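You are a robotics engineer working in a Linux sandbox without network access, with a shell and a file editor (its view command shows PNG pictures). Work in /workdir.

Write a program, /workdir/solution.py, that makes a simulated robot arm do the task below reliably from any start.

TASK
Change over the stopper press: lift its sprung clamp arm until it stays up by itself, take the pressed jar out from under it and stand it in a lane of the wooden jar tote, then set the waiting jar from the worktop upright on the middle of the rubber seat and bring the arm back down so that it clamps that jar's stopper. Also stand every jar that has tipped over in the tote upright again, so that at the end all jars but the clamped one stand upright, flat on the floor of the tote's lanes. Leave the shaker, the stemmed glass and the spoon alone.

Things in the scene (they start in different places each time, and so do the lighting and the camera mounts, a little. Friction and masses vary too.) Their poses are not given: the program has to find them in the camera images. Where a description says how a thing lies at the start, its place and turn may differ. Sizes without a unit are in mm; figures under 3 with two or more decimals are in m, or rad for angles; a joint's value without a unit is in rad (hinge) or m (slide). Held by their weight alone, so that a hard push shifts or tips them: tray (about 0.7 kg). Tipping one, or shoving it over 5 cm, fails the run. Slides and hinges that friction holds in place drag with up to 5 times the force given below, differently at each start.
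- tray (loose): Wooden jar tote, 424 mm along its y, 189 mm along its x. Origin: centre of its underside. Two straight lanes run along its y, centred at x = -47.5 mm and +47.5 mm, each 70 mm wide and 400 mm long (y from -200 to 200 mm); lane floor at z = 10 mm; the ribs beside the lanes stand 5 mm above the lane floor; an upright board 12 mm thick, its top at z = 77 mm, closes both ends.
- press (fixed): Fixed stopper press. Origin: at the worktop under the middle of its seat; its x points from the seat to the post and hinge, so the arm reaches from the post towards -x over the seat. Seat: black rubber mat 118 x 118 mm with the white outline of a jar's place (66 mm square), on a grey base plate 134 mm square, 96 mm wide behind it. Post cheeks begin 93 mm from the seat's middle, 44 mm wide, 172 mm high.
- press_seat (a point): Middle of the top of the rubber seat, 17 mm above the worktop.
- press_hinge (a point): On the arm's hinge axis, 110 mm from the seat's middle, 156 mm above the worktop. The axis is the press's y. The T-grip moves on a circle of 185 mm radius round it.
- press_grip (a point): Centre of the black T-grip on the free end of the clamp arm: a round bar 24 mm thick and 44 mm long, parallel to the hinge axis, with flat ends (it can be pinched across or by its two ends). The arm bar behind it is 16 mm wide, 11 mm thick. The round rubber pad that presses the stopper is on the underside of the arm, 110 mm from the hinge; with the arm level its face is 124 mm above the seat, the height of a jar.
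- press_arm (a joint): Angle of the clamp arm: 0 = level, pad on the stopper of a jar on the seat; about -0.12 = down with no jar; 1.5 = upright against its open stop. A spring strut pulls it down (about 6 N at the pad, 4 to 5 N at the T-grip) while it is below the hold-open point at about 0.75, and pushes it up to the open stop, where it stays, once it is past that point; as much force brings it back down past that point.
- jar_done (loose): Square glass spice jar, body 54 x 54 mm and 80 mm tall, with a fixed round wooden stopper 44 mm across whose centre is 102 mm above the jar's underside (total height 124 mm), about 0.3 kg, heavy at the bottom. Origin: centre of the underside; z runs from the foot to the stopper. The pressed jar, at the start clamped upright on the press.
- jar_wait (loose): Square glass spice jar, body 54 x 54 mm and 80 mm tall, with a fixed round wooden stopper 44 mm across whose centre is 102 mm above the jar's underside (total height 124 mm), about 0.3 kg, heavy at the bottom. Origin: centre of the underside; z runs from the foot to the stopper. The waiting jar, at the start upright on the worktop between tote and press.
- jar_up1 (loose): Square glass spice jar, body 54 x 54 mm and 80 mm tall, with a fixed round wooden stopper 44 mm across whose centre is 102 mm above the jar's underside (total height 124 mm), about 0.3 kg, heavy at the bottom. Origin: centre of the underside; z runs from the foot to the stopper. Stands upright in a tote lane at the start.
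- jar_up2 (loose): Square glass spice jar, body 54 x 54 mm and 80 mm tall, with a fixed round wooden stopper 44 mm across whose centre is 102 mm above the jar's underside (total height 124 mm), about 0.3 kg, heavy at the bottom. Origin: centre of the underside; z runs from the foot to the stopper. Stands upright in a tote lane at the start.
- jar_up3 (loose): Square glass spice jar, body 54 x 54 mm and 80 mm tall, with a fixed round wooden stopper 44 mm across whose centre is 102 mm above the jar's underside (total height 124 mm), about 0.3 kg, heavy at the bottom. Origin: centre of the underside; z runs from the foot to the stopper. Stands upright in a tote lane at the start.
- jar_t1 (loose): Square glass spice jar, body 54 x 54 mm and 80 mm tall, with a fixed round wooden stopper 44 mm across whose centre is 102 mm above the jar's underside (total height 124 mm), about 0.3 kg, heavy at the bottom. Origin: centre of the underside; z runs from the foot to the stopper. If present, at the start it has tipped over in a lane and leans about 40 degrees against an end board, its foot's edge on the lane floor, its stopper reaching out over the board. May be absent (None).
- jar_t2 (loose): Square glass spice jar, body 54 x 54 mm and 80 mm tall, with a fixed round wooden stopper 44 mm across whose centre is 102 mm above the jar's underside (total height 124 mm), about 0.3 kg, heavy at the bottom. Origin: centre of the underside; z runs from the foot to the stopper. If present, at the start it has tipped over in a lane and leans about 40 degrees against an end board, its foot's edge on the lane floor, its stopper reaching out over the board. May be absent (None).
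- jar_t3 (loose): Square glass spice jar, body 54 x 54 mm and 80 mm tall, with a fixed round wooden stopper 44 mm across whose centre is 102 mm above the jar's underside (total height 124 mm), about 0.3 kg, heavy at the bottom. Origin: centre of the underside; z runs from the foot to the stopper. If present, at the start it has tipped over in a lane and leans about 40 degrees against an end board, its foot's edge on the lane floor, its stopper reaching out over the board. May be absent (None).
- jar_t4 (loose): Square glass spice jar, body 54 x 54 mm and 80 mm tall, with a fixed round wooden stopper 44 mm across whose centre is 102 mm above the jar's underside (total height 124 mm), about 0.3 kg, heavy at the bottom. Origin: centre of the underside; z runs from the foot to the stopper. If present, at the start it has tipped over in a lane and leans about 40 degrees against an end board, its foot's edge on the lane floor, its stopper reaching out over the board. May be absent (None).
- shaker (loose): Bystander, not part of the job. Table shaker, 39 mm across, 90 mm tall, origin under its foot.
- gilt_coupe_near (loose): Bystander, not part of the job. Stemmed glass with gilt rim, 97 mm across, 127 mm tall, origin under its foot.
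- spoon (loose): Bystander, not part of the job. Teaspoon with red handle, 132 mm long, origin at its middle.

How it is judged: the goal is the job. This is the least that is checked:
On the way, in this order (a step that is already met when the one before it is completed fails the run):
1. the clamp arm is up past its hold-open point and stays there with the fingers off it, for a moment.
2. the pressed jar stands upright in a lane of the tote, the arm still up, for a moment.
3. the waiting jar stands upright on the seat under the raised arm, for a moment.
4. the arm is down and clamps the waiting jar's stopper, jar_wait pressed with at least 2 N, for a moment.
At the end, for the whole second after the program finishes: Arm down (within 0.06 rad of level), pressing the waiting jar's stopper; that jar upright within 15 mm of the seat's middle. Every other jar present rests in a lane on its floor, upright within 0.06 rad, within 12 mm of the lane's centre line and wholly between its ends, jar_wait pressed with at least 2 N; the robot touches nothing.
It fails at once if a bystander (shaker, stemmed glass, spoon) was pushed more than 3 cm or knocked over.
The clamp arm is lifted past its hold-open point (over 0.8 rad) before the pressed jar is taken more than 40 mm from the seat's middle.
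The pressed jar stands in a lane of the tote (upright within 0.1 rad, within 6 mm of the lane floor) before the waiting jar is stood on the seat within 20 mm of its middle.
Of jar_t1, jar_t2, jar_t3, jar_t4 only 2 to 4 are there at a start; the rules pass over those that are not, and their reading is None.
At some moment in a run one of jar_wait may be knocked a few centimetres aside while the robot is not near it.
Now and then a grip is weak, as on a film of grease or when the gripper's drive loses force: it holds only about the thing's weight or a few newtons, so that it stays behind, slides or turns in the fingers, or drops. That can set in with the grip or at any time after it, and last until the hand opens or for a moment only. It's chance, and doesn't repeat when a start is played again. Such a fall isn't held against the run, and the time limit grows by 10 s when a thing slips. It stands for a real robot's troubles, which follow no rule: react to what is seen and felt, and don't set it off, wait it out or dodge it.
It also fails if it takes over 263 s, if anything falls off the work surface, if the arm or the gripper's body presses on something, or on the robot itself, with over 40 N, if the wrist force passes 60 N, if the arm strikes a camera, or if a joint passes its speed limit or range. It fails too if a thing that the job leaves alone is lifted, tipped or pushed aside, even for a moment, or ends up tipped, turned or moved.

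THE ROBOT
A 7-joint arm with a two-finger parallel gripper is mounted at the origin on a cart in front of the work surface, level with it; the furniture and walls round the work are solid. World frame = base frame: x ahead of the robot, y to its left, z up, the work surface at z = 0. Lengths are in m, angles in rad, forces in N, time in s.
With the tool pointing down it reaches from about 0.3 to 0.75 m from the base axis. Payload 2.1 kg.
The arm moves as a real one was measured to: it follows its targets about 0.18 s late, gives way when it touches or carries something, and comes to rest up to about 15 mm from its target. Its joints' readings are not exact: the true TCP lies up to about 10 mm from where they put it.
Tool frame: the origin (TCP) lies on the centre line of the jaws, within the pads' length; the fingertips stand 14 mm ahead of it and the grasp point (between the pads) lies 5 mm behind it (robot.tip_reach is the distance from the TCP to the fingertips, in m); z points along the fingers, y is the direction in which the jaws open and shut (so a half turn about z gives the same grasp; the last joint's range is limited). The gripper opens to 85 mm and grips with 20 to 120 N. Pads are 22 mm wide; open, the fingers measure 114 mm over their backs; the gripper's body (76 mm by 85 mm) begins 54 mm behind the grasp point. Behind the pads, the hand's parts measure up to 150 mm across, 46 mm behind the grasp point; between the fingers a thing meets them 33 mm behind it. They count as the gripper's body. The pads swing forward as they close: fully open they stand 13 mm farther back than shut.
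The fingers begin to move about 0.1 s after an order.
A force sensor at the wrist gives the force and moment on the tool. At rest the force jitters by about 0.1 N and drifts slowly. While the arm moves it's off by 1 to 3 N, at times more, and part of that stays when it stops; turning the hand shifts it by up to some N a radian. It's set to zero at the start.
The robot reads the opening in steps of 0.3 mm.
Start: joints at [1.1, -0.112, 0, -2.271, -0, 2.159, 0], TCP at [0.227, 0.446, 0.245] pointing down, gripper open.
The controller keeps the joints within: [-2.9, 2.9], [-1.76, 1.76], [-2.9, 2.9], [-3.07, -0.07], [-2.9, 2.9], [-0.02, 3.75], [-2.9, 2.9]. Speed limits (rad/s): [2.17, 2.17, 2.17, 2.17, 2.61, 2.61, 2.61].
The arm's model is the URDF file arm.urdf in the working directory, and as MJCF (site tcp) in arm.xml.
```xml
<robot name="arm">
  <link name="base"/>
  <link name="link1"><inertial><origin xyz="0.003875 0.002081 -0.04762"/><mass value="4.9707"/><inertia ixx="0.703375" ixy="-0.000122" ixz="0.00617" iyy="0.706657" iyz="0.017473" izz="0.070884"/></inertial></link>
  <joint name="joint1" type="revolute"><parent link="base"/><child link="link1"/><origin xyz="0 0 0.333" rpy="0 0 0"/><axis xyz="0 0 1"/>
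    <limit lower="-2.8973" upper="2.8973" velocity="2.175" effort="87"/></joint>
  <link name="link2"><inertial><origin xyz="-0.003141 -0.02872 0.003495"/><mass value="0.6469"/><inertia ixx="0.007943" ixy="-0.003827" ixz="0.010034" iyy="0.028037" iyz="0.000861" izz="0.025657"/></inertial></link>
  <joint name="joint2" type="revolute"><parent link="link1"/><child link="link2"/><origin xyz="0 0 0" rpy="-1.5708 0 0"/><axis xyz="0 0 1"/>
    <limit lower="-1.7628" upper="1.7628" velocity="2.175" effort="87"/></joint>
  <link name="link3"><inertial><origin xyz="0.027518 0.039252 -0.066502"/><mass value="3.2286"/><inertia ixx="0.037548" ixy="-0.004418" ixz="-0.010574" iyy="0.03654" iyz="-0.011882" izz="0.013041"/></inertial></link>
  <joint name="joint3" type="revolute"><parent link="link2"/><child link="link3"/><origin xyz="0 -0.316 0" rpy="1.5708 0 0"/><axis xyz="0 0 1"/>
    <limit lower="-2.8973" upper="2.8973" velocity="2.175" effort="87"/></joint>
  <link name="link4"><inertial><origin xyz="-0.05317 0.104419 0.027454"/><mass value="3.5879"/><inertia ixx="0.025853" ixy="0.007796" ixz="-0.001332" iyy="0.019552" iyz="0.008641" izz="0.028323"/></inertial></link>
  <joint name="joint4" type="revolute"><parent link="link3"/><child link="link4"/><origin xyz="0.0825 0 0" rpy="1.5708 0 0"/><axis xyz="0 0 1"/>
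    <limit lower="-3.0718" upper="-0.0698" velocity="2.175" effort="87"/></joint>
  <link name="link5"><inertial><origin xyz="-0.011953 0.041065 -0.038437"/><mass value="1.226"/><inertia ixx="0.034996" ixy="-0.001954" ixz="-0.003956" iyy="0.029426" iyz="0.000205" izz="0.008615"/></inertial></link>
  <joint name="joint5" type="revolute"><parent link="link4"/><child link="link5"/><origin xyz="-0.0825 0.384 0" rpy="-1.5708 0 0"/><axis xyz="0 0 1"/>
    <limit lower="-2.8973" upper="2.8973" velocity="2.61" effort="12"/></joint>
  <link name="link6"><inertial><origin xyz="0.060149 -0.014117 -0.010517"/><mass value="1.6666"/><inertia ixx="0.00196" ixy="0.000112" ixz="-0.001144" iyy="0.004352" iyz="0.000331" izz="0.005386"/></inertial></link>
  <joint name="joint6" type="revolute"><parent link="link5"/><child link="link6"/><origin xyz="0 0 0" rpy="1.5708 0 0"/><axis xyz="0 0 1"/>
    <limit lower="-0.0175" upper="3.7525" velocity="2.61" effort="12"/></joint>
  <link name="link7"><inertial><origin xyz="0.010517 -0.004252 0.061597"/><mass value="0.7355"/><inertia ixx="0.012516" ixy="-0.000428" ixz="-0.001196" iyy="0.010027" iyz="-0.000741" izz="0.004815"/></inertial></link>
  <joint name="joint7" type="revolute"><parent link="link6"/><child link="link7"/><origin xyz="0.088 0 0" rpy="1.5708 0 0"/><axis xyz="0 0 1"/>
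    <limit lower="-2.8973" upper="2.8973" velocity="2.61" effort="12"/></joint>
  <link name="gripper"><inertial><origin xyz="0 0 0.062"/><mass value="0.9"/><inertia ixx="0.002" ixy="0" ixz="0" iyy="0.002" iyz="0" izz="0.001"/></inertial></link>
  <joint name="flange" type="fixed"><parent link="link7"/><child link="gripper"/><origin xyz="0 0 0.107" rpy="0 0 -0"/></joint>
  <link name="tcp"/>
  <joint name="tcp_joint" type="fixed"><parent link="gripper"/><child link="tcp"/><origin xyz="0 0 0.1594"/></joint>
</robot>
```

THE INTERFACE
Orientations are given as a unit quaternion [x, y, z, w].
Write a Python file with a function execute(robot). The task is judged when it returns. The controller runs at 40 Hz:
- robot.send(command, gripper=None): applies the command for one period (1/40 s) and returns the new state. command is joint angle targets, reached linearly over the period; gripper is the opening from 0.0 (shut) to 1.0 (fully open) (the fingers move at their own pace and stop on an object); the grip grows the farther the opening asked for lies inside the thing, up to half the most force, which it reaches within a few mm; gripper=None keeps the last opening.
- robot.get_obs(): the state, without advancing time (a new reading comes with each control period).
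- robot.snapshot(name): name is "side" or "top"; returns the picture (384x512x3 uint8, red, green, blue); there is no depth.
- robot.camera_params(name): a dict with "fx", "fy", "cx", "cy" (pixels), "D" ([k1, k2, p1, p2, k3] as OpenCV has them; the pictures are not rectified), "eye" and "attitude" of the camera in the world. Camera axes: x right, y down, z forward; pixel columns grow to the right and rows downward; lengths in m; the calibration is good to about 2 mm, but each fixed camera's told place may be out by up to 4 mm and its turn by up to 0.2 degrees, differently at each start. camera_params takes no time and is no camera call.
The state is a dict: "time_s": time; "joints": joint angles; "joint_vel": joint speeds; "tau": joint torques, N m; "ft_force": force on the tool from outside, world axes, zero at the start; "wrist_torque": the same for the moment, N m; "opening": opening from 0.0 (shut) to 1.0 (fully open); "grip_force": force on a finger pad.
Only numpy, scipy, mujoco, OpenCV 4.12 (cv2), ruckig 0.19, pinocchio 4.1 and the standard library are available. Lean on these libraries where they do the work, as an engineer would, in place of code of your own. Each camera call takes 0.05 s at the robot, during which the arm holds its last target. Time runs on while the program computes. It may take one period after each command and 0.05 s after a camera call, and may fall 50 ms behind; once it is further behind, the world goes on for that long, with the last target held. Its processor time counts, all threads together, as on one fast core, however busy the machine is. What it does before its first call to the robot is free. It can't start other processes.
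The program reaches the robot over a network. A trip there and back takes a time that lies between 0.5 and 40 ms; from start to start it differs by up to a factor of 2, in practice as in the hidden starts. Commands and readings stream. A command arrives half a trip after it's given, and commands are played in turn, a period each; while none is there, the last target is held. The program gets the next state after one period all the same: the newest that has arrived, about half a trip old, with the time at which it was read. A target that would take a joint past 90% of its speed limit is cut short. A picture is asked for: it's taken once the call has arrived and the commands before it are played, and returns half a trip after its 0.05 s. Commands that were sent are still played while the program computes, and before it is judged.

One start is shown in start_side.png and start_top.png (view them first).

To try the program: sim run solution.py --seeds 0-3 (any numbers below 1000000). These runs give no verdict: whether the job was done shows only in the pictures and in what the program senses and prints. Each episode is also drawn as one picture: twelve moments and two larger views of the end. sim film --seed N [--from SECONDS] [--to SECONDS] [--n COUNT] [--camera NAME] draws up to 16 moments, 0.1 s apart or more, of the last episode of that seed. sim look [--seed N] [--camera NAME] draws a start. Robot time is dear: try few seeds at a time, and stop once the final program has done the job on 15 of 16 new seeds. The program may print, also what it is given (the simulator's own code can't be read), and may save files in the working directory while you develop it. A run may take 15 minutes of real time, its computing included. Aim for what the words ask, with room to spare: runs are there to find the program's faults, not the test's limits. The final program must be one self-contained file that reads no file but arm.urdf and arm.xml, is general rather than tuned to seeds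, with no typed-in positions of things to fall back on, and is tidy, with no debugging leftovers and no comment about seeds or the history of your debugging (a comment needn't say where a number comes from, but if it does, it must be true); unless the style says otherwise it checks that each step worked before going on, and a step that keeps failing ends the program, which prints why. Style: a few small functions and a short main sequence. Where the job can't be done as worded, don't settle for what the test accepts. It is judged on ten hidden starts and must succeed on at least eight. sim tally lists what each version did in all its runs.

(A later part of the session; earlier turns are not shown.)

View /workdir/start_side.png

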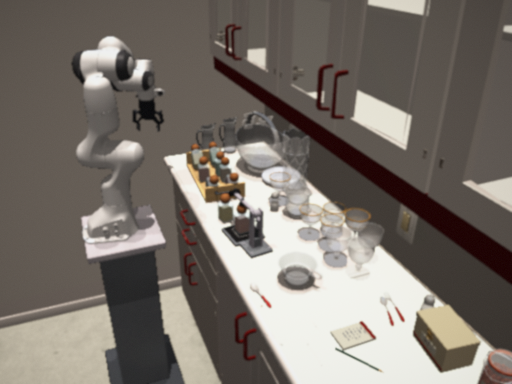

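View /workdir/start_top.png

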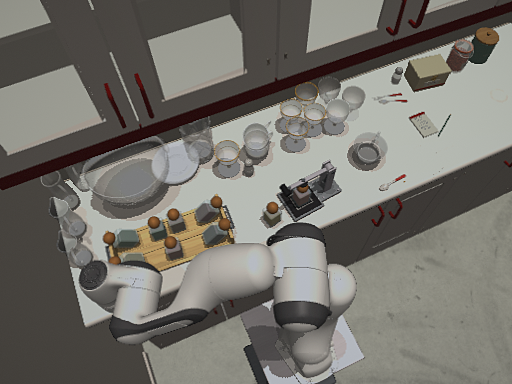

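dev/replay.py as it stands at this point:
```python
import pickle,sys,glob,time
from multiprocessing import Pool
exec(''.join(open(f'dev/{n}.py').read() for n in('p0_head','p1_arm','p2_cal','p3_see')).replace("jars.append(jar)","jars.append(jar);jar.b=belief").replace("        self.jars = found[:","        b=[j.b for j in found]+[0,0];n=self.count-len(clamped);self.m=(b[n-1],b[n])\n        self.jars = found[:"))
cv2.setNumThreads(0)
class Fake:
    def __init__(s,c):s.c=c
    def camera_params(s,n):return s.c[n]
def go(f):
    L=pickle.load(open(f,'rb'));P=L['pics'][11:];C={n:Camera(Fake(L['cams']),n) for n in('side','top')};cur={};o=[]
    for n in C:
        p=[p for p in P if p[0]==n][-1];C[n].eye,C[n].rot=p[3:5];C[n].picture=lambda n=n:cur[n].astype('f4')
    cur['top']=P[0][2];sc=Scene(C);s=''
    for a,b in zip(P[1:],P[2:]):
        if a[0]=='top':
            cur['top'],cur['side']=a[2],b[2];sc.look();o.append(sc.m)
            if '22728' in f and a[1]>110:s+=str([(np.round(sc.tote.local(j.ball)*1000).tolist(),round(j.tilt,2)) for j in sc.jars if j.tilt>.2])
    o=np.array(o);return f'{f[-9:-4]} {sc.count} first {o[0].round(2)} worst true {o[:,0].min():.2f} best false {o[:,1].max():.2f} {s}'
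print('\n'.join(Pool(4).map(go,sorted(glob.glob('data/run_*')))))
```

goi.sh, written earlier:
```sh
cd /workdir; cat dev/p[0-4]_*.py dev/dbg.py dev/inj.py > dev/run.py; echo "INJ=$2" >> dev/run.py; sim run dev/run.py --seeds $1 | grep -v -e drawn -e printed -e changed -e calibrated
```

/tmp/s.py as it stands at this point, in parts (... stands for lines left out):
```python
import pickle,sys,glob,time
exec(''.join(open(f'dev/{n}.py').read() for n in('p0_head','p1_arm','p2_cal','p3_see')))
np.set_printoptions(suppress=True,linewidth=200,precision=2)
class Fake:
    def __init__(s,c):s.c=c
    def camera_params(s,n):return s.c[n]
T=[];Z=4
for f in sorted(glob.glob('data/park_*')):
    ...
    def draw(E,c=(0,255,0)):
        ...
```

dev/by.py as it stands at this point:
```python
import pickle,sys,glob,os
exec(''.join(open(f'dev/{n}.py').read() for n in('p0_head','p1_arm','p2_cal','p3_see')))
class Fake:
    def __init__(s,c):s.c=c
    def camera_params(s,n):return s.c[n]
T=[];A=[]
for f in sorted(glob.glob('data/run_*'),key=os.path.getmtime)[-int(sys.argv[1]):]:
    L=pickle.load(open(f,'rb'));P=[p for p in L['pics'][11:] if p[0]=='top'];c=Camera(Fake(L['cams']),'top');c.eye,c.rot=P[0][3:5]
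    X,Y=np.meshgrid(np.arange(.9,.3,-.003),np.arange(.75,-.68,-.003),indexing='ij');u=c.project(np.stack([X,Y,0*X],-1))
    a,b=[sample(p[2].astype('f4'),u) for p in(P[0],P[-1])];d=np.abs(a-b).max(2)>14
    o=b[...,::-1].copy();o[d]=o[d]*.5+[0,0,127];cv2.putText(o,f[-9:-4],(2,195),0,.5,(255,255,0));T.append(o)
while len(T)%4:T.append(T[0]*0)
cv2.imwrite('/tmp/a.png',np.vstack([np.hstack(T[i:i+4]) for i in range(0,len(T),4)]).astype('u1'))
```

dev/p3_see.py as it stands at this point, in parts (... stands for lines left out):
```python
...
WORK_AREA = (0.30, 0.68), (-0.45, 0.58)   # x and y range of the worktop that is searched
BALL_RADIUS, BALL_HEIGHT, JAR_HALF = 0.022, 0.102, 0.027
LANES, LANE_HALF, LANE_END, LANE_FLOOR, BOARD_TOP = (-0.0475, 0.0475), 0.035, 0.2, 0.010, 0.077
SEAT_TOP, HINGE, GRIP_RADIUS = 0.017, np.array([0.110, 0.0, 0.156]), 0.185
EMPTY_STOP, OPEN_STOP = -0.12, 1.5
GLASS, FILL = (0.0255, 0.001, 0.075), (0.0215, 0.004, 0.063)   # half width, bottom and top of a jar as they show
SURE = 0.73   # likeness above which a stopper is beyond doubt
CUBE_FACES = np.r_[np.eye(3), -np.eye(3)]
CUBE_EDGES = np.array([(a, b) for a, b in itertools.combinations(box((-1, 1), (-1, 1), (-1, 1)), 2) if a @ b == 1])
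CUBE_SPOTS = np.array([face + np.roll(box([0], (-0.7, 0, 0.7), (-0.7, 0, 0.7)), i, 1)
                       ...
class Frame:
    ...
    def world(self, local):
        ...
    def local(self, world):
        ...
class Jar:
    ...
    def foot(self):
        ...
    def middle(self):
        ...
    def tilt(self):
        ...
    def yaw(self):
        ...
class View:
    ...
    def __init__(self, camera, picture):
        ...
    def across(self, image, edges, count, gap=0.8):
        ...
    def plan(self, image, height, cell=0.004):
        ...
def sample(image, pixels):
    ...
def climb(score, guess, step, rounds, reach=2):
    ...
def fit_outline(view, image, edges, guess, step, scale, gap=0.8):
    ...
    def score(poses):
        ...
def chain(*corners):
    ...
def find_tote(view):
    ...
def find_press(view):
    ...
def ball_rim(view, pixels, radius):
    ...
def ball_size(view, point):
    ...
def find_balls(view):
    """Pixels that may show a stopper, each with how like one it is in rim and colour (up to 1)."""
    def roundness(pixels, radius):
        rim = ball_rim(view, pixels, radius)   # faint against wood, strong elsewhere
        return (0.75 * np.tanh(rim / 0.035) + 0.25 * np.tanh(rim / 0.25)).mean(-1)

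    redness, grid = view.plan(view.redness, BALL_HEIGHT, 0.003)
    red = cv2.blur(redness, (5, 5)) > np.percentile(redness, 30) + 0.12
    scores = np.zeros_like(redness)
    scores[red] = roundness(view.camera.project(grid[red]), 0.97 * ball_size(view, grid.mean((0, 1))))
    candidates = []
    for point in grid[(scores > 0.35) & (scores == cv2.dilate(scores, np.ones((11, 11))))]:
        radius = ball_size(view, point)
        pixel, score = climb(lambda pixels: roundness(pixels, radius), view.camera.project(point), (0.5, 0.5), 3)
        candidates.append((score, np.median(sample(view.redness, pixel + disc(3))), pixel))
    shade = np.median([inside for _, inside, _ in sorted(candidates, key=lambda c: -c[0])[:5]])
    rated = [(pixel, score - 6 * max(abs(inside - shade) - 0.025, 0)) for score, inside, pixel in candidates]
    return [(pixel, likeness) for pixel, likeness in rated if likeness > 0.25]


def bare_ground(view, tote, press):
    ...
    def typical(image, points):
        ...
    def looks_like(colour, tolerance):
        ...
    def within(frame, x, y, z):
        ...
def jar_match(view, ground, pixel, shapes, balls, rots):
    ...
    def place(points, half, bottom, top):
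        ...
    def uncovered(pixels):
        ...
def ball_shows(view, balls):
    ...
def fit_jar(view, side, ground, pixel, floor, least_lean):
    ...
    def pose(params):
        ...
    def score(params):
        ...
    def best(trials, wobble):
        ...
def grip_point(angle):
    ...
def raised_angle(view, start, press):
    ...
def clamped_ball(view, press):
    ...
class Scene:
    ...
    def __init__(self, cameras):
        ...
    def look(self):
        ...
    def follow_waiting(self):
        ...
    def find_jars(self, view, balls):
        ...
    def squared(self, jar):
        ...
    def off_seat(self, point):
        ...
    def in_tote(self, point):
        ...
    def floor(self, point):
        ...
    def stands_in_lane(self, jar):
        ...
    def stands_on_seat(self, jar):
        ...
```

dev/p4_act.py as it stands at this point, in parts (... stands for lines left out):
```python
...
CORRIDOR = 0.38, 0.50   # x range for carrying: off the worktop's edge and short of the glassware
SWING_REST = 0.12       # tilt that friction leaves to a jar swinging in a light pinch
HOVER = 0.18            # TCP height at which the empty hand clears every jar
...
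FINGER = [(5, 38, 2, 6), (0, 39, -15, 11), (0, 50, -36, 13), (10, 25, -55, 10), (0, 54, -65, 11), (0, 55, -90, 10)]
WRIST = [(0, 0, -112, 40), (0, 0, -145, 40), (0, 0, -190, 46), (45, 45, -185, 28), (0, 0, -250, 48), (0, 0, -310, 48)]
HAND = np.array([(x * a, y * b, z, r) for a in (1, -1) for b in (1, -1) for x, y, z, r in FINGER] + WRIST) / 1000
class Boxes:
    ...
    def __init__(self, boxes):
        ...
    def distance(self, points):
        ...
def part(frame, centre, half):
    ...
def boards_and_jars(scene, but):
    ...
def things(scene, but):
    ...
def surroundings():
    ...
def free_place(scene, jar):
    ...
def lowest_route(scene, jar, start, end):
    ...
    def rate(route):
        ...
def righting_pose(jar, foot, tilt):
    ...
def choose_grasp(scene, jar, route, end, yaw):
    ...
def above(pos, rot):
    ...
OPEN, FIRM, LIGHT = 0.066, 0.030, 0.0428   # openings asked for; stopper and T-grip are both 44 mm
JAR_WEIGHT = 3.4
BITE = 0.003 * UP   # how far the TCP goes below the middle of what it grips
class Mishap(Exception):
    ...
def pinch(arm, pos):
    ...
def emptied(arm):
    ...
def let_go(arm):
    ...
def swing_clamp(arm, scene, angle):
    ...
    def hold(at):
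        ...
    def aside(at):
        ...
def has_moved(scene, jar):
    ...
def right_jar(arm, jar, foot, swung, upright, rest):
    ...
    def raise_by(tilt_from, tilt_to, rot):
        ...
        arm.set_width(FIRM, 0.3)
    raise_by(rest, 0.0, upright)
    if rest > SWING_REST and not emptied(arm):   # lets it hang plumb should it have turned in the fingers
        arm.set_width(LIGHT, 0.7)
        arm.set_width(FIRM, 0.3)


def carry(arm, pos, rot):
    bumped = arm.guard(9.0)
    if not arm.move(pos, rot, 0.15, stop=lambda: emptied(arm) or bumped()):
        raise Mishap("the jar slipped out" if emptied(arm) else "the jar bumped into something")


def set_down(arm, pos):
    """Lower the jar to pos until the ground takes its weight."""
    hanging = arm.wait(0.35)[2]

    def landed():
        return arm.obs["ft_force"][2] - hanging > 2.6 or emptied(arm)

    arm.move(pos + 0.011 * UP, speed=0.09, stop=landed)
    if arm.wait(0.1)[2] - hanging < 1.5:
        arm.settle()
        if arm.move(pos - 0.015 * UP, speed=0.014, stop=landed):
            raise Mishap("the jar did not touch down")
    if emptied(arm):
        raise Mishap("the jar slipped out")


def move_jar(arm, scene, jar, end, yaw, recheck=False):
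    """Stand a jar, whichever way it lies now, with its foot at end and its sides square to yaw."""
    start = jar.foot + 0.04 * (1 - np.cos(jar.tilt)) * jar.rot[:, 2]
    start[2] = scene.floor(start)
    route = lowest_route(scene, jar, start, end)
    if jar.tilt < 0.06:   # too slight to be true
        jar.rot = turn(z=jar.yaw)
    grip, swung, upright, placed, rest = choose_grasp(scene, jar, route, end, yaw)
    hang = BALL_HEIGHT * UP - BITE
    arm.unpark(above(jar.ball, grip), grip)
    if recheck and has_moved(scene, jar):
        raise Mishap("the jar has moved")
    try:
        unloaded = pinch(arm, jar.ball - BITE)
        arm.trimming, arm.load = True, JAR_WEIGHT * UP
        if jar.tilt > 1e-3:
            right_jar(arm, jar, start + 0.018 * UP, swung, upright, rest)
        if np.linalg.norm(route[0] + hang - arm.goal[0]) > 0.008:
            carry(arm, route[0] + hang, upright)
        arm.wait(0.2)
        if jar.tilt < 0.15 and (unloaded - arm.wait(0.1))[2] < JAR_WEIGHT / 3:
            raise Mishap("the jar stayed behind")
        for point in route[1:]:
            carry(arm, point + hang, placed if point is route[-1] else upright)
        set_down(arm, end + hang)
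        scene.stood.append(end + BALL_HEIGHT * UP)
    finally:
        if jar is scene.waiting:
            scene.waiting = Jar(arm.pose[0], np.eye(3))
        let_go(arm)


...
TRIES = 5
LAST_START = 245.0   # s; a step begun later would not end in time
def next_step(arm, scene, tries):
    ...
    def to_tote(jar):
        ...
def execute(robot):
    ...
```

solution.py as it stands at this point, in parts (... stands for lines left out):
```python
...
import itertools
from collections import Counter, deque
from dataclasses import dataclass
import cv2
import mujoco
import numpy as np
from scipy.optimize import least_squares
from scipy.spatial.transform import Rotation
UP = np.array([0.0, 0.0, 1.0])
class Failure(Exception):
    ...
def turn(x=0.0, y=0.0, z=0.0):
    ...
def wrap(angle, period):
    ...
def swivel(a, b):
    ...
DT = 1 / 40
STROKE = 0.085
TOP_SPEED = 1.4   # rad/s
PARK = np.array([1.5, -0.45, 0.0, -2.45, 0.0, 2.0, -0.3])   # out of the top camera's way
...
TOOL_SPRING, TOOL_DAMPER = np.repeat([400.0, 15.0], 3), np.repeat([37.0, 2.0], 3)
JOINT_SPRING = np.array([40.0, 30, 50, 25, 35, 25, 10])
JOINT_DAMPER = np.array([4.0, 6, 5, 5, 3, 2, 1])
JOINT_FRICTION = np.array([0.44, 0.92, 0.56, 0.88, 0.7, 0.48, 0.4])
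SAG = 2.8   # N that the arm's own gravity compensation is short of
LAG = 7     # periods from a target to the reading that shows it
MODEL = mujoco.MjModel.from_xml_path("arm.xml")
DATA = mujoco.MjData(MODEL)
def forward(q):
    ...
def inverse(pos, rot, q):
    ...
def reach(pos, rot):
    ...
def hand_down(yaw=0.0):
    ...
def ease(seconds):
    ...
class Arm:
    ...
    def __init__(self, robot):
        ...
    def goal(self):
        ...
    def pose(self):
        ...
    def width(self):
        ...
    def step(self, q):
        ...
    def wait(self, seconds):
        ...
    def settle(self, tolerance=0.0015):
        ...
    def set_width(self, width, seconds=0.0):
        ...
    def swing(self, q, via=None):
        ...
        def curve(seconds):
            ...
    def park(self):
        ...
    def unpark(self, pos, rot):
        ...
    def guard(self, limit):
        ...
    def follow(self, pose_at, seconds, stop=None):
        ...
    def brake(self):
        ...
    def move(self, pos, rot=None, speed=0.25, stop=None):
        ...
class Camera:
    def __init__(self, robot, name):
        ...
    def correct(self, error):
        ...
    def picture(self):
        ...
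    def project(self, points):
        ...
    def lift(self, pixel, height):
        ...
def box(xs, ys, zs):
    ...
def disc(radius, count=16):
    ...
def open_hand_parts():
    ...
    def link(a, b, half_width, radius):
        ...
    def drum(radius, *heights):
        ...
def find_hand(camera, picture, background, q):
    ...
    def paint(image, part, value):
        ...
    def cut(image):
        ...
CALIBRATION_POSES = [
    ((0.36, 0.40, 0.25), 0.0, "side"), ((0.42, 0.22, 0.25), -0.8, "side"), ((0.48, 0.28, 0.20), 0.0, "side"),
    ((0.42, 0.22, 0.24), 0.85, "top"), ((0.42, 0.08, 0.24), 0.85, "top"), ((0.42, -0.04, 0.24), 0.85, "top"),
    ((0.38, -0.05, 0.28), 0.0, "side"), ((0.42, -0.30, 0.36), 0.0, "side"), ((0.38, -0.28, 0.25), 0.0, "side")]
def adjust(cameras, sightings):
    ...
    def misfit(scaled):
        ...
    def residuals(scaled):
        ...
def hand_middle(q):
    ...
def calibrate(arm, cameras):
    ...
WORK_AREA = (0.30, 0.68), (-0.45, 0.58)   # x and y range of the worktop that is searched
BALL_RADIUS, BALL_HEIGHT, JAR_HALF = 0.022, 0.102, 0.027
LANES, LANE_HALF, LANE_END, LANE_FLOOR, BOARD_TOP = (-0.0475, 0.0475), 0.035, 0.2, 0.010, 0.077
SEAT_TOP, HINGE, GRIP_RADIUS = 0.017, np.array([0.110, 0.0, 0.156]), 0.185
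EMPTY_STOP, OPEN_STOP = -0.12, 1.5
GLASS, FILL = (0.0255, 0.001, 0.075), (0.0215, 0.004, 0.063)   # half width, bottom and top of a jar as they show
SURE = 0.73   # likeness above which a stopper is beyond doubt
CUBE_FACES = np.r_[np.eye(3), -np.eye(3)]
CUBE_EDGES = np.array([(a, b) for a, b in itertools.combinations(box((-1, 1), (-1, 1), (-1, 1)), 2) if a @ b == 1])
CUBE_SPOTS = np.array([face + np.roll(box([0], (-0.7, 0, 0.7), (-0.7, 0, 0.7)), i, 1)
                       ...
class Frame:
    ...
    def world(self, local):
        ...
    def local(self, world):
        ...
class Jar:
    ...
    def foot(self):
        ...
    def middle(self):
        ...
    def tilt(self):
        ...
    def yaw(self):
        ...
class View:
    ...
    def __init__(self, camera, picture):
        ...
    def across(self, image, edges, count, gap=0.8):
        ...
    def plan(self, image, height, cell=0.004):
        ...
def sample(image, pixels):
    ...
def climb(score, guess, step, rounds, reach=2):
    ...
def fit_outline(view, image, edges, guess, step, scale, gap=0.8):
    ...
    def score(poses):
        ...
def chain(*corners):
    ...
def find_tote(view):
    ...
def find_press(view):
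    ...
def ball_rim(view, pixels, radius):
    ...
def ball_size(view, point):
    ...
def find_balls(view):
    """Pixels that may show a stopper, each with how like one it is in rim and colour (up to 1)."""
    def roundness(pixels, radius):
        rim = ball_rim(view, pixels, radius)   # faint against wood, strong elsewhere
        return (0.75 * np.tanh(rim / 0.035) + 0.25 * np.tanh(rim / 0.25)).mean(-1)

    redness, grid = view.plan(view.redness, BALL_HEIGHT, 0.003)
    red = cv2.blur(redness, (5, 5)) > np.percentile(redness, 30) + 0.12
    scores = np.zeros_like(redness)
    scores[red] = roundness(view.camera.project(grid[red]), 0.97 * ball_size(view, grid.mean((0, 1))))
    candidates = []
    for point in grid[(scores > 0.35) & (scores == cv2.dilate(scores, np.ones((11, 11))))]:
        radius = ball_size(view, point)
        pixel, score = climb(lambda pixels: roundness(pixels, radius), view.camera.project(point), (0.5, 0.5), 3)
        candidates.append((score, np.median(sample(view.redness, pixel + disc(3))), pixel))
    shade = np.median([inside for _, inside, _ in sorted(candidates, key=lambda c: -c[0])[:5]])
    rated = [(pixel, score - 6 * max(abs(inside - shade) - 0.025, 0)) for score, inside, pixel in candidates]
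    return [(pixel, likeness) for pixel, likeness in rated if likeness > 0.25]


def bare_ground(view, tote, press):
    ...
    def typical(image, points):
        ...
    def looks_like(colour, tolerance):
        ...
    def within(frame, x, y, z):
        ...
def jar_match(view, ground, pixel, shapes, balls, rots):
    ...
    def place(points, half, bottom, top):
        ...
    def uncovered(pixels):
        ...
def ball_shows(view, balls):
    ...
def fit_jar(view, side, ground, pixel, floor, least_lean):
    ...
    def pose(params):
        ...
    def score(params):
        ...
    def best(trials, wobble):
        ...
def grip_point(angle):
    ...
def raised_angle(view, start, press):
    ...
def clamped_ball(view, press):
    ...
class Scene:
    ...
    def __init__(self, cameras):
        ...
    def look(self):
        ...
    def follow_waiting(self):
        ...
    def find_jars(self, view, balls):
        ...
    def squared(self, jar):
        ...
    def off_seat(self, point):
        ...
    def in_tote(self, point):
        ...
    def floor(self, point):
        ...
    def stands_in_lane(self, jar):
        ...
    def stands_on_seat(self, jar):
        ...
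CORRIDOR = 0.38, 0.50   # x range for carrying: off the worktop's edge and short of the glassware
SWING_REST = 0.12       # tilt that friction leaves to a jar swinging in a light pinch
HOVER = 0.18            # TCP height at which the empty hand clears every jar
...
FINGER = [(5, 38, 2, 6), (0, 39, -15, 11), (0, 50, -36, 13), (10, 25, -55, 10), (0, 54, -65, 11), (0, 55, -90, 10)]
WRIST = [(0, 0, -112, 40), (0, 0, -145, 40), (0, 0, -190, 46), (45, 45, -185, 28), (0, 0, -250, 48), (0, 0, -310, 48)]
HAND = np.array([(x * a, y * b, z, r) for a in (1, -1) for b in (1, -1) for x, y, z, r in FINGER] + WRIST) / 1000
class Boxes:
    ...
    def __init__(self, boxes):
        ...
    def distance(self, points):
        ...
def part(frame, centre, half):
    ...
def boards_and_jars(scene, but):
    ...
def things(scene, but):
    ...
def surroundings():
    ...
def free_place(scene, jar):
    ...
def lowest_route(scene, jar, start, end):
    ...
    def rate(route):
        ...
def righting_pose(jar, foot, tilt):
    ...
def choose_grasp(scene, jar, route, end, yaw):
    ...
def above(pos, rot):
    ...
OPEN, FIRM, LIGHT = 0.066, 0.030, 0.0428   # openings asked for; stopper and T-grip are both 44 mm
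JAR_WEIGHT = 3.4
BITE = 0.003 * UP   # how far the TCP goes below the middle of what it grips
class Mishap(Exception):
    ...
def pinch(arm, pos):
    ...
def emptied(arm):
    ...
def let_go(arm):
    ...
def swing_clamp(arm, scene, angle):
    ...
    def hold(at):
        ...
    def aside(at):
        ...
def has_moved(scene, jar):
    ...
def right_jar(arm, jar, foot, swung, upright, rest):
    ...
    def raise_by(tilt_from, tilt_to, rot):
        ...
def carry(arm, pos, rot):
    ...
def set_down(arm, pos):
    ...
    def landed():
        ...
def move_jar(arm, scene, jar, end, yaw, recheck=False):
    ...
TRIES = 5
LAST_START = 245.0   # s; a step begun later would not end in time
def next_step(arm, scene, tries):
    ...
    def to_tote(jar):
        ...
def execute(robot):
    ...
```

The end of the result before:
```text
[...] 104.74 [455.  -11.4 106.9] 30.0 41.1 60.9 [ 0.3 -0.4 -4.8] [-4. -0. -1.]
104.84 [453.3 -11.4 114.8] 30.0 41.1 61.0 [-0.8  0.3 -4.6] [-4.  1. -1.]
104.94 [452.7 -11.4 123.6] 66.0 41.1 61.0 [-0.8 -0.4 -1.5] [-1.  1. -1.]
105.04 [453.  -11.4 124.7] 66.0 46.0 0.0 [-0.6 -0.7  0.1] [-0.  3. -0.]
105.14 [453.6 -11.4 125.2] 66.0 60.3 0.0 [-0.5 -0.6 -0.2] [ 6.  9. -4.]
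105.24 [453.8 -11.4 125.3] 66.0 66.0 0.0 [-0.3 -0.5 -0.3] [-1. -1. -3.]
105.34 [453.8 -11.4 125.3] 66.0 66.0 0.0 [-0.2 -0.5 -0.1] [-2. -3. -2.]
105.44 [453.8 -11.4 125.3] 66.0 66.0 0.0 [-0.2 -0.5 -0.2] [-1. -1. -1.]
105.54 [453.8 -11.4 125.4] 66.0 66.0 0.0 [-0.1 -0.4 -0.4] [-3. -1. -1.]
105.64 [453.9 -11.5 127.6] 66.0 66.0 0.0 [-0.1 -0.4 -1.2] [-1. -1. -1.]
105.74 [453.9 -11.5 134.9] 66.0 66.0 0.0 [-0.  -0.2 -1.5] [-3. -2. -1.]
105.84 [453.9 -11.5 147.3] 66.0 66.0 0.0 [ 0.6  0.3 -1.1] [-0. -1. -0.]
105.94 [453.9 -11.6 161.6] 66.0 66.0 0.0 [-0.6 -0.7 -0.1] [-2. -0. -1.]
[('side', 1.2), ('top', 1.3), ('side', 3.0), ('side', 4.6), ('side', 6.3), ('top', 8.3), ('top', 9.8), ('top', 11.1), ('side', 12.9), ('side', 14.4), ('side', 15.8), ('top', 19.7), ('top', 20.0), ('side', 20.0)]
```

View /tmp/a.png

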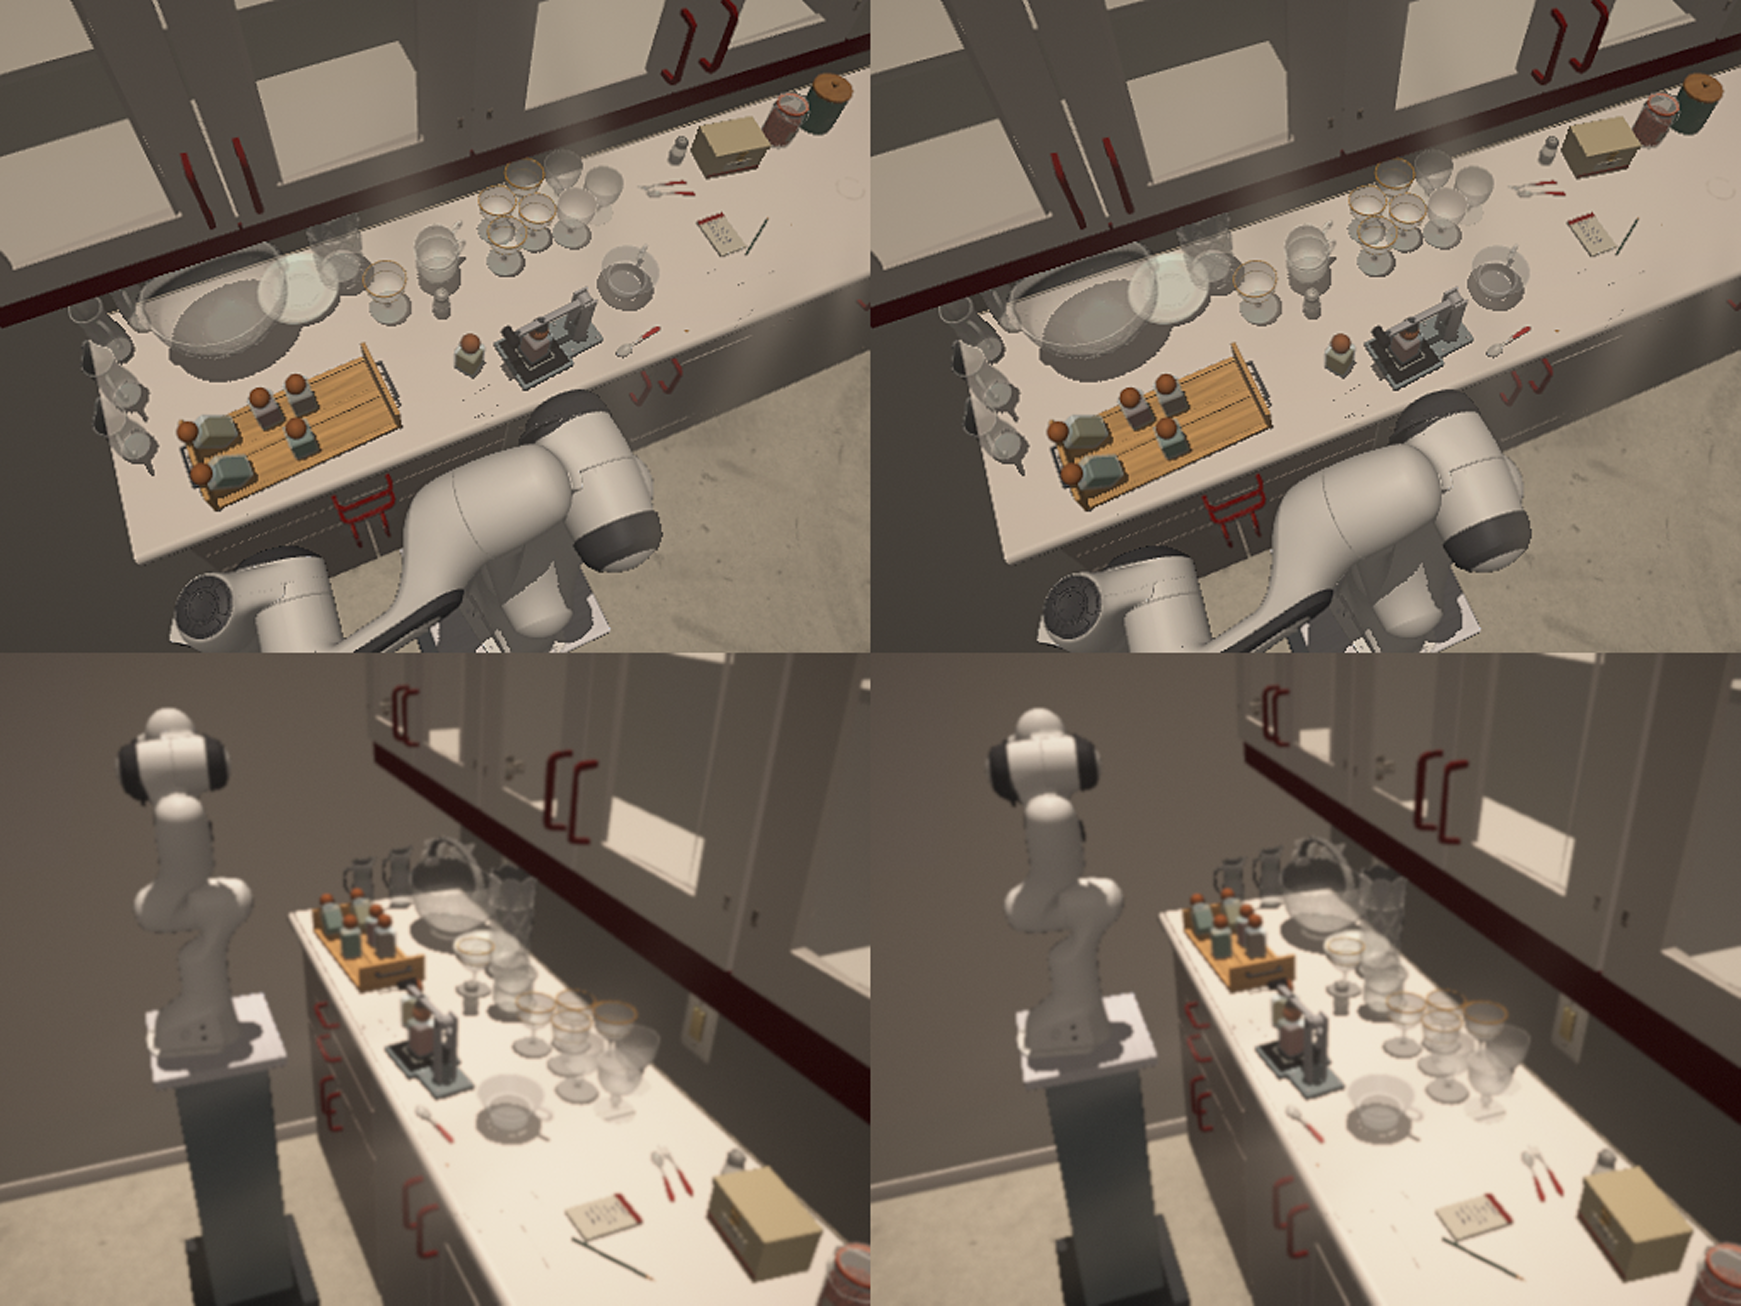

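```bash
cd /workdir && cat > dev/balls.py <<'E'
import pickle,sys,glob,time
from multiprocessing import Pool
exec(''.join(open(f'dev/{n}.py').read() for n in('p0_head','p1_arm','p2_cal','p3_see')).replace("    rated = [(pixel, score -","    global CAND;CAND=(candidates,shade)\n    rated = [(pixel, score -"))
cv2.setNumThreads(0)
class Fake:
    def __init__(s,c):s.c=c
    def camera_params(s,n):return s.c[n]
def go(f):
    L=pickle.load(open(f,'rb'));P=L['pics'][11:];c=Camera(Fake(L['cams']),'top');c.eye,c.rot=P[1][3:5]
    v=View(c,P[1][2].astype('f4'));find_balls(v);C,sh=CAND
    return f[-9:-4]+f' {sh:.2f} '+' '.join(f'{s:.2f}/{i-sh:+.2f}'+('W' if -.17<c.lift(p,.1)[1]<0 and c.lift(p,.1)[0]<.56 else '') for s,i,p in sorted(C,key=lambda c:-c[0])[:11])
print('\n'.join(Pool(4).map(go,sorted(glob.glob('data/run_*')))))
E
python dev/balls.py
```

```text
19321 0.41 0.98/+0.01 0.97/+0.00 0.97/-0.02W 0.96/+0.00 0.95/-0.00 0.94/+0.01 0.93/-0.01 0.67/-0.20 0.64/-0.24 0.63/-0.23 0.56/-0.33
19346 0.36 0.96/+0.01 0.96/+0.00 0.96/+0.00W 0.96/-0.01 0.95/-0.00 0.93/+0.00 0.93/-0.00W 0.93/+0.00 0.65/-0.13 0.61/-0.15 0.60/-0.13
19664 0.36 0.97/+0.00 0.96/+0.02 0.95/+0.00 0.95/-0.01W 0.93/-0.02W 0.92/+0.01 0.68/-0.27 0.66/-0.11 0.61/-0.18 0.58/-0.23 0.57/-0.24W
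20053 0.38 0.97/+0.00 0.95/-0.00 0.94/+0.00 0.94/-0.04W 0.94/+0.00 0.93/-0.02 0.92/-0.01 0.91/+0.00 0.66/-0.24 0.65/-0.22 0.63/-0.25
20113 0.36 0.96/+0.01 0.96/+0.00 0.95/-0.01W 0.93/+0.01 0.93/-0.01 0.93/+0.01 0.92/-0.00 0.92/+0.02 0.67/-0.10 0.59/-0.11 0.58/-0.15
20409 0.42 0.98/+0.00 0.97/+0.00W 0.97/+0.00 0.96/-0.01 0.96/-0.00 0.95/-0.00 0.63/-0.19 0.61/-0.02 0.51/-0.22 0.50/-0.18 0.48/-0.18
20490 0.38 0.96/+0.00 0.94/-0.00 0.94/-0.01W 0.93/+0.00 0.92/+0.00 0.91/+0.00 0.69/-0.16 0.61/-0.16 0.56/-0.27 0.49/-0.12 0.48/-0.14
20554 0.38 0.97/+0.00 0.96/-0.00W 0.96/+0.00 0.93/+0.00 0.91/-0.00 0.89/+0.02 0.65/-0.16 0.64/-0.32 0.57/-0.11 0.55/-0.19 0.55/-0.21
20788 0.43 0.98/+0.00 0.98/+0.00W 0.98/-0.01 0.98/-0.00 0.97/+0.00 0.96/-0.00 0.95/+0.00 0.92/-0.00 0.65/-0.24 0.64/-0.16 0.61/-0.19
20874 0.47 0.98/-0.00 0.98/-0.01 0.97/+0.00 0.96/+0.01 0.96/+0.00 0.95/-0.08W 0.58/-0.19 0.55/-0.21 0.51/-0.21 0.50/-0.19 0.43/-0.19
20917 0.49 0.99/-0.00 0.99/+0.00 0.99/+0.01W 0.98/+0.01 0.98/-0.00 0.98/+0.00 0.97/+0.01 0.74/-0.41 0.73/-0.43 0.70/-0.23 0.64/-0.32
20970 0.40 0.98/-0.00 0.97/+0.01W 0.97/-0.00 0.96/+0.00 0.95/+0.00W 0.94/-0.00 0.93/+0.00 0.66/-0.07 0.63/-0.13 0.62/-0.17 0.61/-0.14
20987 0.43 0.98/+0.00 0.97/-0.00W 0.97/-0.00 0.96/+0.01 0.96/+0.00 0.96/+0.00 0.95/+0.00 0.94/+0.00 0.61/-0.16 0.60/-0.16 0.56/-0.19
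21078 0.43 0.98/+0.00 0.98/+0.00W 0.98/-0.00 0.96/+0.00 0.95/-0.00 0.95/-0.00 0.95/-0.00 0.93/-0.00 0.68/-0.13 0.67/-0.13 0.66/-0.03
21098 0.45 0.99/+0.00 0.99/+0.00W 0.99/-0.00 0.98/+0.00 0.96/-0.00 0.96/+0.00 0.63/-0.44 0.61/-0.29 0.58/-0.26 0.57/-0.21 0.57/-0.37
21182 0.41 0.98/+0.00 0.98/+0.00W 0.97/-0.00 0.97/-0.01 0.97/+0.00 0.96/+0.00 0.96/+0.00 0.95/-0.00 0.66/-0.38 0.66/-0.18 0.64/-0.18
21197 0.44 0.99/-0.00 0.99/+0.00W 0.98/+0.00 0.97/+0.00 0.97/-0.01 0.96/-0.00 0.95/-0.00 0.65/-0.40 0.64/-0.18 0.64/-0.19 0.63/-0.21
21334 0.41 0.96/+0.00 0.96/+0.01 0.95/-0.00W 0.94/-0.01 0.94/+0.01 0.93/-0.00 0.91/+0.02 0.63/-0.12 0.61/-0.15 0.56/-0.12 0.53/-0.16
21443 0.41 0.98/+0.00 0.98/+0.00 0.97/+0.00W 0.95/-0.00 0.94/-0.00 0.94/-0.00W 0.60/-0.13 0.59/-0.13W 0.53/-0.25 0.50/-0.13 0.48/-0.12
21462 0.42 0.99/+0.00 0.98/+0.00 0.97/+0.00 0.96/-0.00 0.96/-0.02 0.95/-0.04W 0.72/-0.19 0.54/-0.30 0.52/-0.33 0.51/-0.27 0.49/-0.28
21641 0.40 0.96/-0.00 0.96/+0.00 0.96/+0.00W 0.95/+0.01 0.94/-0.02 0.94/+0.01 0.94/-0.02 0.93/+0.01 0.68/-0.03 0.62/-0.18 0.56/-0.20
21789 0.43 0.98/+0.01 0.97/-0.00 0.97/+0.01W 0.96/+0.00 0.96/-0.00 0.96/+0.00 0.94/-0.00 0.60/-0.17 0.55/-0.19 0.54/-0.18 0.47/-0.18
22258 0.44 0.98/+0.00 0.97/+0.00 0.97/-0.00W 0.96/-0.01 0.96/+0.01 0.96/-0.00 0.94/+0.00 0.67/-0.21 0.65/-0.21 0.49/-0.21 0.48/-0.21
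22314 0.36 0.97/+0.00 0.95/-0.01W 0.94/+0.00 0.89/-0.01 0.88/+0.01 0.87/-0.00W 0.87/-0.02 0.78/-0.09 0.69/-0.12 0.69/-0.11 0.63/-0.12
22728 0.35 0.96/+0.00 0.96/-0.01 0.95/-0.01W 0.91/+0.02 0.90/+0.00W 0.87/-0.01 0.79/-0.06 0.63/-0.26 0.59/-0.08 0.56/-0.10 0.55/-0.12
```

```bash
cd /workdir && python - <<'E'
exec(open('dev/ed.py').read())
sub('dev/p3_see.py',('''    rated = [(pixel, score - 6 * max(abs(inside - shade) - 0.025, 0)) for score, inside, pixel in candidates]
''','''    rated = []
    for score, inside, pixel in candidates:
        leeway = 0.025 + max(score - 0.8, 0)   # glare may pale a stopper whose outline leaves no doubt
        rated.append((pixel, score - 6 * max(abs(inside - shade) - leeway, 0)))
'''))
f='dev/p4_act.py'
between(f,'def carry(arm, pos, rot):','def set_down','''def lift_off(arm, pos, rot):
    stuck = arm.guard(16.0)
    if not arm.move(pos, rot, 0.15, stop=lambda: emptied(arm) or stuck()):
        raise Mishap("the jar slipped out" if emptied(arm) else "the jar is stuck")


def carry(arm, poses, home):
    """Take the jar from the first pose through the others; after a bump, go back and set it down at home."""
    for k, pose in enumerate(poses[1:]):
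        bumped = arm.guard(9.0)
        if arm.move(*pose, 0.15, stop=lambda: emptied(arm) or bumped()):
            continue
        if emptied(arm):
            raise Mishap("the jar slipped out")
        for passed in poses[k::-1]:
            arm.move(*passed, 0.15)
        set_down(arm, home)
        raise Mishap("the jar bumped into something")


''')
sub(f,('            carry(arm, route[0] + hang, upright)\n','            lift_off(arm, route[0] + hang, upright)\n'),
('''        for point in route[1:]:
            carry(arm, point + hang, placed if point is route[-1] else upright)
''','''        carry(arm, [(point + hang, placed if point is route[-1] else upright) for point in route], start + hang)
'''))
E
python dev/replay.py; cat dev/goi.sh; sed -n 1,60p dev/inj*.py
```

```text
19321 8 first [1.93 0.  ] worst true 1.91 best false 0.00 
19346 9 first [1.93 0.  ] worst true 1.88 best false 0.00 
19664 7 first [1.92 0.  ] worst true 1.92 best false 0.00 
20053 9 first [1.91 0.  ] worst true 1.91 best false 0.00 
20113 9 first [1.92 0.  ] worst true 1.90 best false 0.00 
20409 7 first [1.95 0.  ] worst true 1.95 best false 0.00 
20490 7 first [1.91 0.  ] worst true 1.90 best false 0.00 
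20554 7 first [1.89 0.  ] worst true 1.89 best false 0.00 
20788 9 first [1.92 0.  ] worst true 1.92 best false 0.00 
20874 7 first [1.95 0.  ] worst true 1.95 best false 0.00 
20917 8 first [1.97 0.  ] worst true 1.97 best false 0.00 
20970 8 first [1.93 0.  ] worst true 1.91 best false 0.00 
20987 9 first [1.94 0.  ] worst true 1.92 best false 0.00 
21078 9 first [1.93 0.  ] worst true 0.00 best false 0.00 
21098 7 first [1.96 0.  ] worst true 1.95 best false 0.00 
21182 9 first [1.95 0.  ] worst true 1.95 best false 0.00 
21197 8 first [1.95 0.  ] worst true 1.95 best false 0.00 
21334 8 first [1.91 0.  ] worst true 1.90 best false 0.00 
21443 7 first [1.94 0.  ] worst true 1.93 best false 0.00 
21462 7 first [1.95 0.  ] worst true 1.78 best false 0.00 
21641 9 first [1.93 0.  ] worst true 1.93 best false 0.00 
21789 8 first [1.94 0.  ] worst true 1.94 best false 0.00 
22258 8 first [1.94 0.  ] worst true 1.94 best false 0.00 
22314 8 first [1.87 0.  ] worst true 1.82 best false 0.00 
22728 7 first [1.87 0.  ] worst true 1.56 best false 1.32 [][][][]
cd /workdir; cat dev/p[0-4]_*.py dev/dbg.py dev/inj.py > dev/run.py; echo "INJ=$2" >> dev/run.py; sim run dev/run.py --seeds $1 | grep -v -e drawn -e printed -e changed -e calibrated


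# fault injection: let go of the k-th hold some seconds after it began
class _I(_R):
    def __init__(s,r):s.r=r;s.t0=None;s.plan=None;s.done=set()
    def send(s,c,g=None):
        t=s.r.get_obs()['time_s']
        if g>.6:s.t0=None
        elif s.t0 is None:
            s.t0=t;name=_NAME[0];s.plan=None
            for key,lo,hi in INJ:
                if key in name and key not in s.done:s.done.add(key);s.plan=t+_RNG.uniform(lo,hi);print(f'   INJECT after {s.plan-t:.1f}');break
        if 'pressed' in _NAME[0] and s.plan and s.plan>t and abs(_SC[0].tote.local(forward(s.r.get_obs()['joints'])[0])[1]+.206+_OFF[0])<.005:s.plan=t-.01;print('   board drop')
        on=s.t0 is not None and s.plan and s.plan<t<s.plan+.45
        o=_R.send(s,c,.62 if on else g)
        if on and t>s.plan+.25:o=dict(o,opening=.35)
        return o
_SC=[];_OFF=[0];_fp=free_place;_RIB=[]
def free_place(sc,j):
    p=_fp(sc,j)
    if 0:
        _RIB.append(_RNG.choice([-1,1])*_RNG.uniform(.009,.014));print('   RIB',round(_RIB[-1]*1000,1));p=p+[_RIB[-1],0,0]
    return p
_NAME=[''];_ns=next_step
def next_step(*a):
    r=_ns(*a);_SC[:]=[a[1]];_OFF[0]=_RNG.choice([.05,.005])
    if r:_NAME[0]=r[0]
    return r
def execute(robot):
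    global _RNG
    _LOG['cams']={c:robot.camera_params(c) for c in('side','top')};k=int(_LOG['cams']['top']['eye'][1]*1e5);print('id',k);_RNG=np.random.default_rng(k)
    try:_ex(_I(robot))
    finally:pickle.dump(_LOG,open(f'data/run_{k}.pkl','wb'))
```

```bash
cd /workdir && cat dev/p[0-4]_*.py > solution.py && sim run solution.py --seeds 100-103
```

```text
seed 100: ran (149.78 s, 2.33 s of it while the program computed)
  peaks (forces smoothed over 0.04 s; joint_speed as a share of its limit): {'wrist_N': 11.15, 'joint_speed': 0.65}
  printed:
    calibrated on 9 views, misfit 0.14 px
     19.7 s: stand up the far right jar in the tote
     35.5 s: stand up the near right jar in the tote
     52.1 s: stand up the far left jar in the tote
     67.8 s: stand up the near left jar in the tote
     82.8 s: lift the clamp arm
     98.1 s: take the pressed jar to the tote
    116.4 s: set the waiting jar on the seat
    132.3 s: bring the clamp arm down
    148.2 s: done, 8 jars stand in the tote, the waiting jar is clamped
seed 101: ran (148.94 s, 2.23 s of it while the program computed)
  peaks (forces smoothed over 0.04 s; joint_speed as a share of its limit): {'wrist_N': 11.37, 'joint_speed': 0.65}
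  printed:
    calibrated on 9 views, misfit 0.09 px
     19.8 s: stand up the far right jar in the tote
     35.7 s: stand up the near right jar in the tote
     52.4 s: stand up the near left jar in the tote
     67.1 s: stand up the far left jar in the tote
     82.7 s: lift the clamp arm
     98.0 s: take the pressed jar to the tote
    115.8 s: set the waiting jar on the seat
    131.7 s: bring the clamp arm down
    147.4 s: done, 8 jars stand in the tote, the waiting jar is clamped
seed 102: ran (151.36 s, 2.02 s of it while the program computed)
  peaks (forces smoothed over 0.04 s; joint_speed as a share of its limit): {'wrist_N': 11.45, 'joint_speed': 0.65}
  printed:
    calibrated on 9 views, misfit 0.13 px
     19.7 s: stand up the far right jar in the tote
     36.4 s: stand up the near right jar in the tote
     52.3 s: stand up the far left jar in the tote
     67.3 s: stand up the near left jar in the tote
     82.1 s: lift the clamp arm
     97.8 s: take the pressed jar to the tote
    116.3 s: set the waiting jar on the seat
    133.8 s: bring the clamp arm down
    149.8 s: done, 8 jars stand in the tote, the waiting jar is clamped
seed 103: ran (122.6 s, 1.07 s of it while the program computed)
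  peaks (forces smoothed over 0.04 s; joint_speed as a share of its limit): {'wrist_N': 11.25, 'joint_speed': 0.65}
  printed:
    calibrated on 9 views, misfit 0.13 px
     19.6 s: stand up the near right jar in the tote
     35.3 s: stand up the near left jar in the tote
     50.9 s: lift the clamp arm
     66.9 s: take the pressed jar to the tote
     86.8 s: set the waiting jar on the seat
    104.8 s: bring the clamp arm down
    121.1 s: done, 6 jars stand in the tote, the waiting jar is clamped
seed 100 drawn, picture: /workdir/pics/film_58_100.png
seed 101 drawn, picture: /workdir/pics/film_58_101.png
seed 102 drawn, picture: /workdir/pics/film_58_102.png
seed 103 drawn, picture: /workdir/pics/film_58_103.png
4 run
```

View /workdir/pics/film_58_100.png

```bash
cd /workdir && python -c "
import cv2;print(cv2.imread('pics/film_58_100.png').shape)"; cat dev/by.py
```

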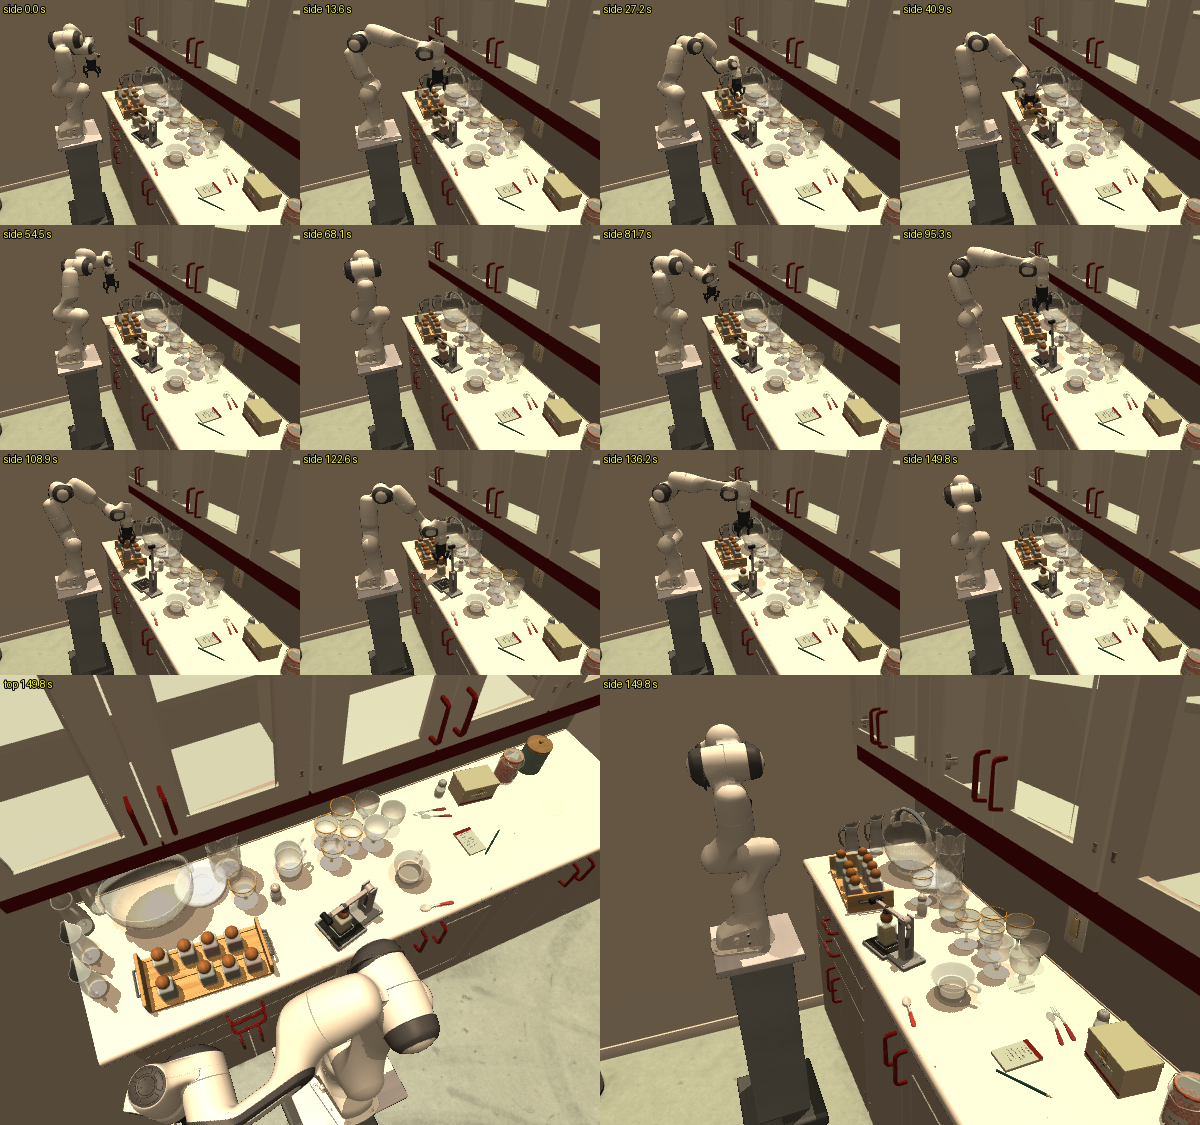

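```text
(1125, 1200, 3)
import pickle,sys,glob,os
exec(''.join(open(f'dev/{n}.py').read() for n in('p0_head','p1_arm','p2_cal','p3_see')))
class Fake:
    def __init__(s,c):s.c=c
    def camera_params(s,n):return s.c[n]
T=[];A=[]
for f in sorted(glob.glob('data/run_*'),key=os.path.getmtime)[-int(sys.argv[1]):]:
    L=pickle.load(open(f,'rb'));P=[p for p in L['pics'][11:] if p[0]=='top'];c=Camera(Fake(L['cams']),'top');c.eye,c.rot=P[0][3:5]
    X,Y=np.meshgrid(np.arange(.9,.3,-.003),np.arange(.75,-.68,-.003),indexing='ij');u=c.project(np.stack([X,Y,0*X],-1))
    a,b=[sample(p[2].astype('f4'),u) for p in(P[0],P[-1])];d=np.abs(a-b).max(2)>14
    o=b[...,::-1].copy();o[d]=o[d]*.5+[0,0,127];cv2.putText(o,f[-9:-4],(2,195),0,.5,(255,255,0));T.append(o)
while len(T)%4:T.append(T[0]*0)
cv2.imwrite('/tmp/a.png',np.vstack([np.hstack(T[i:i+4]) for i in range(0,len(T),4)]).astype('u1'))
```

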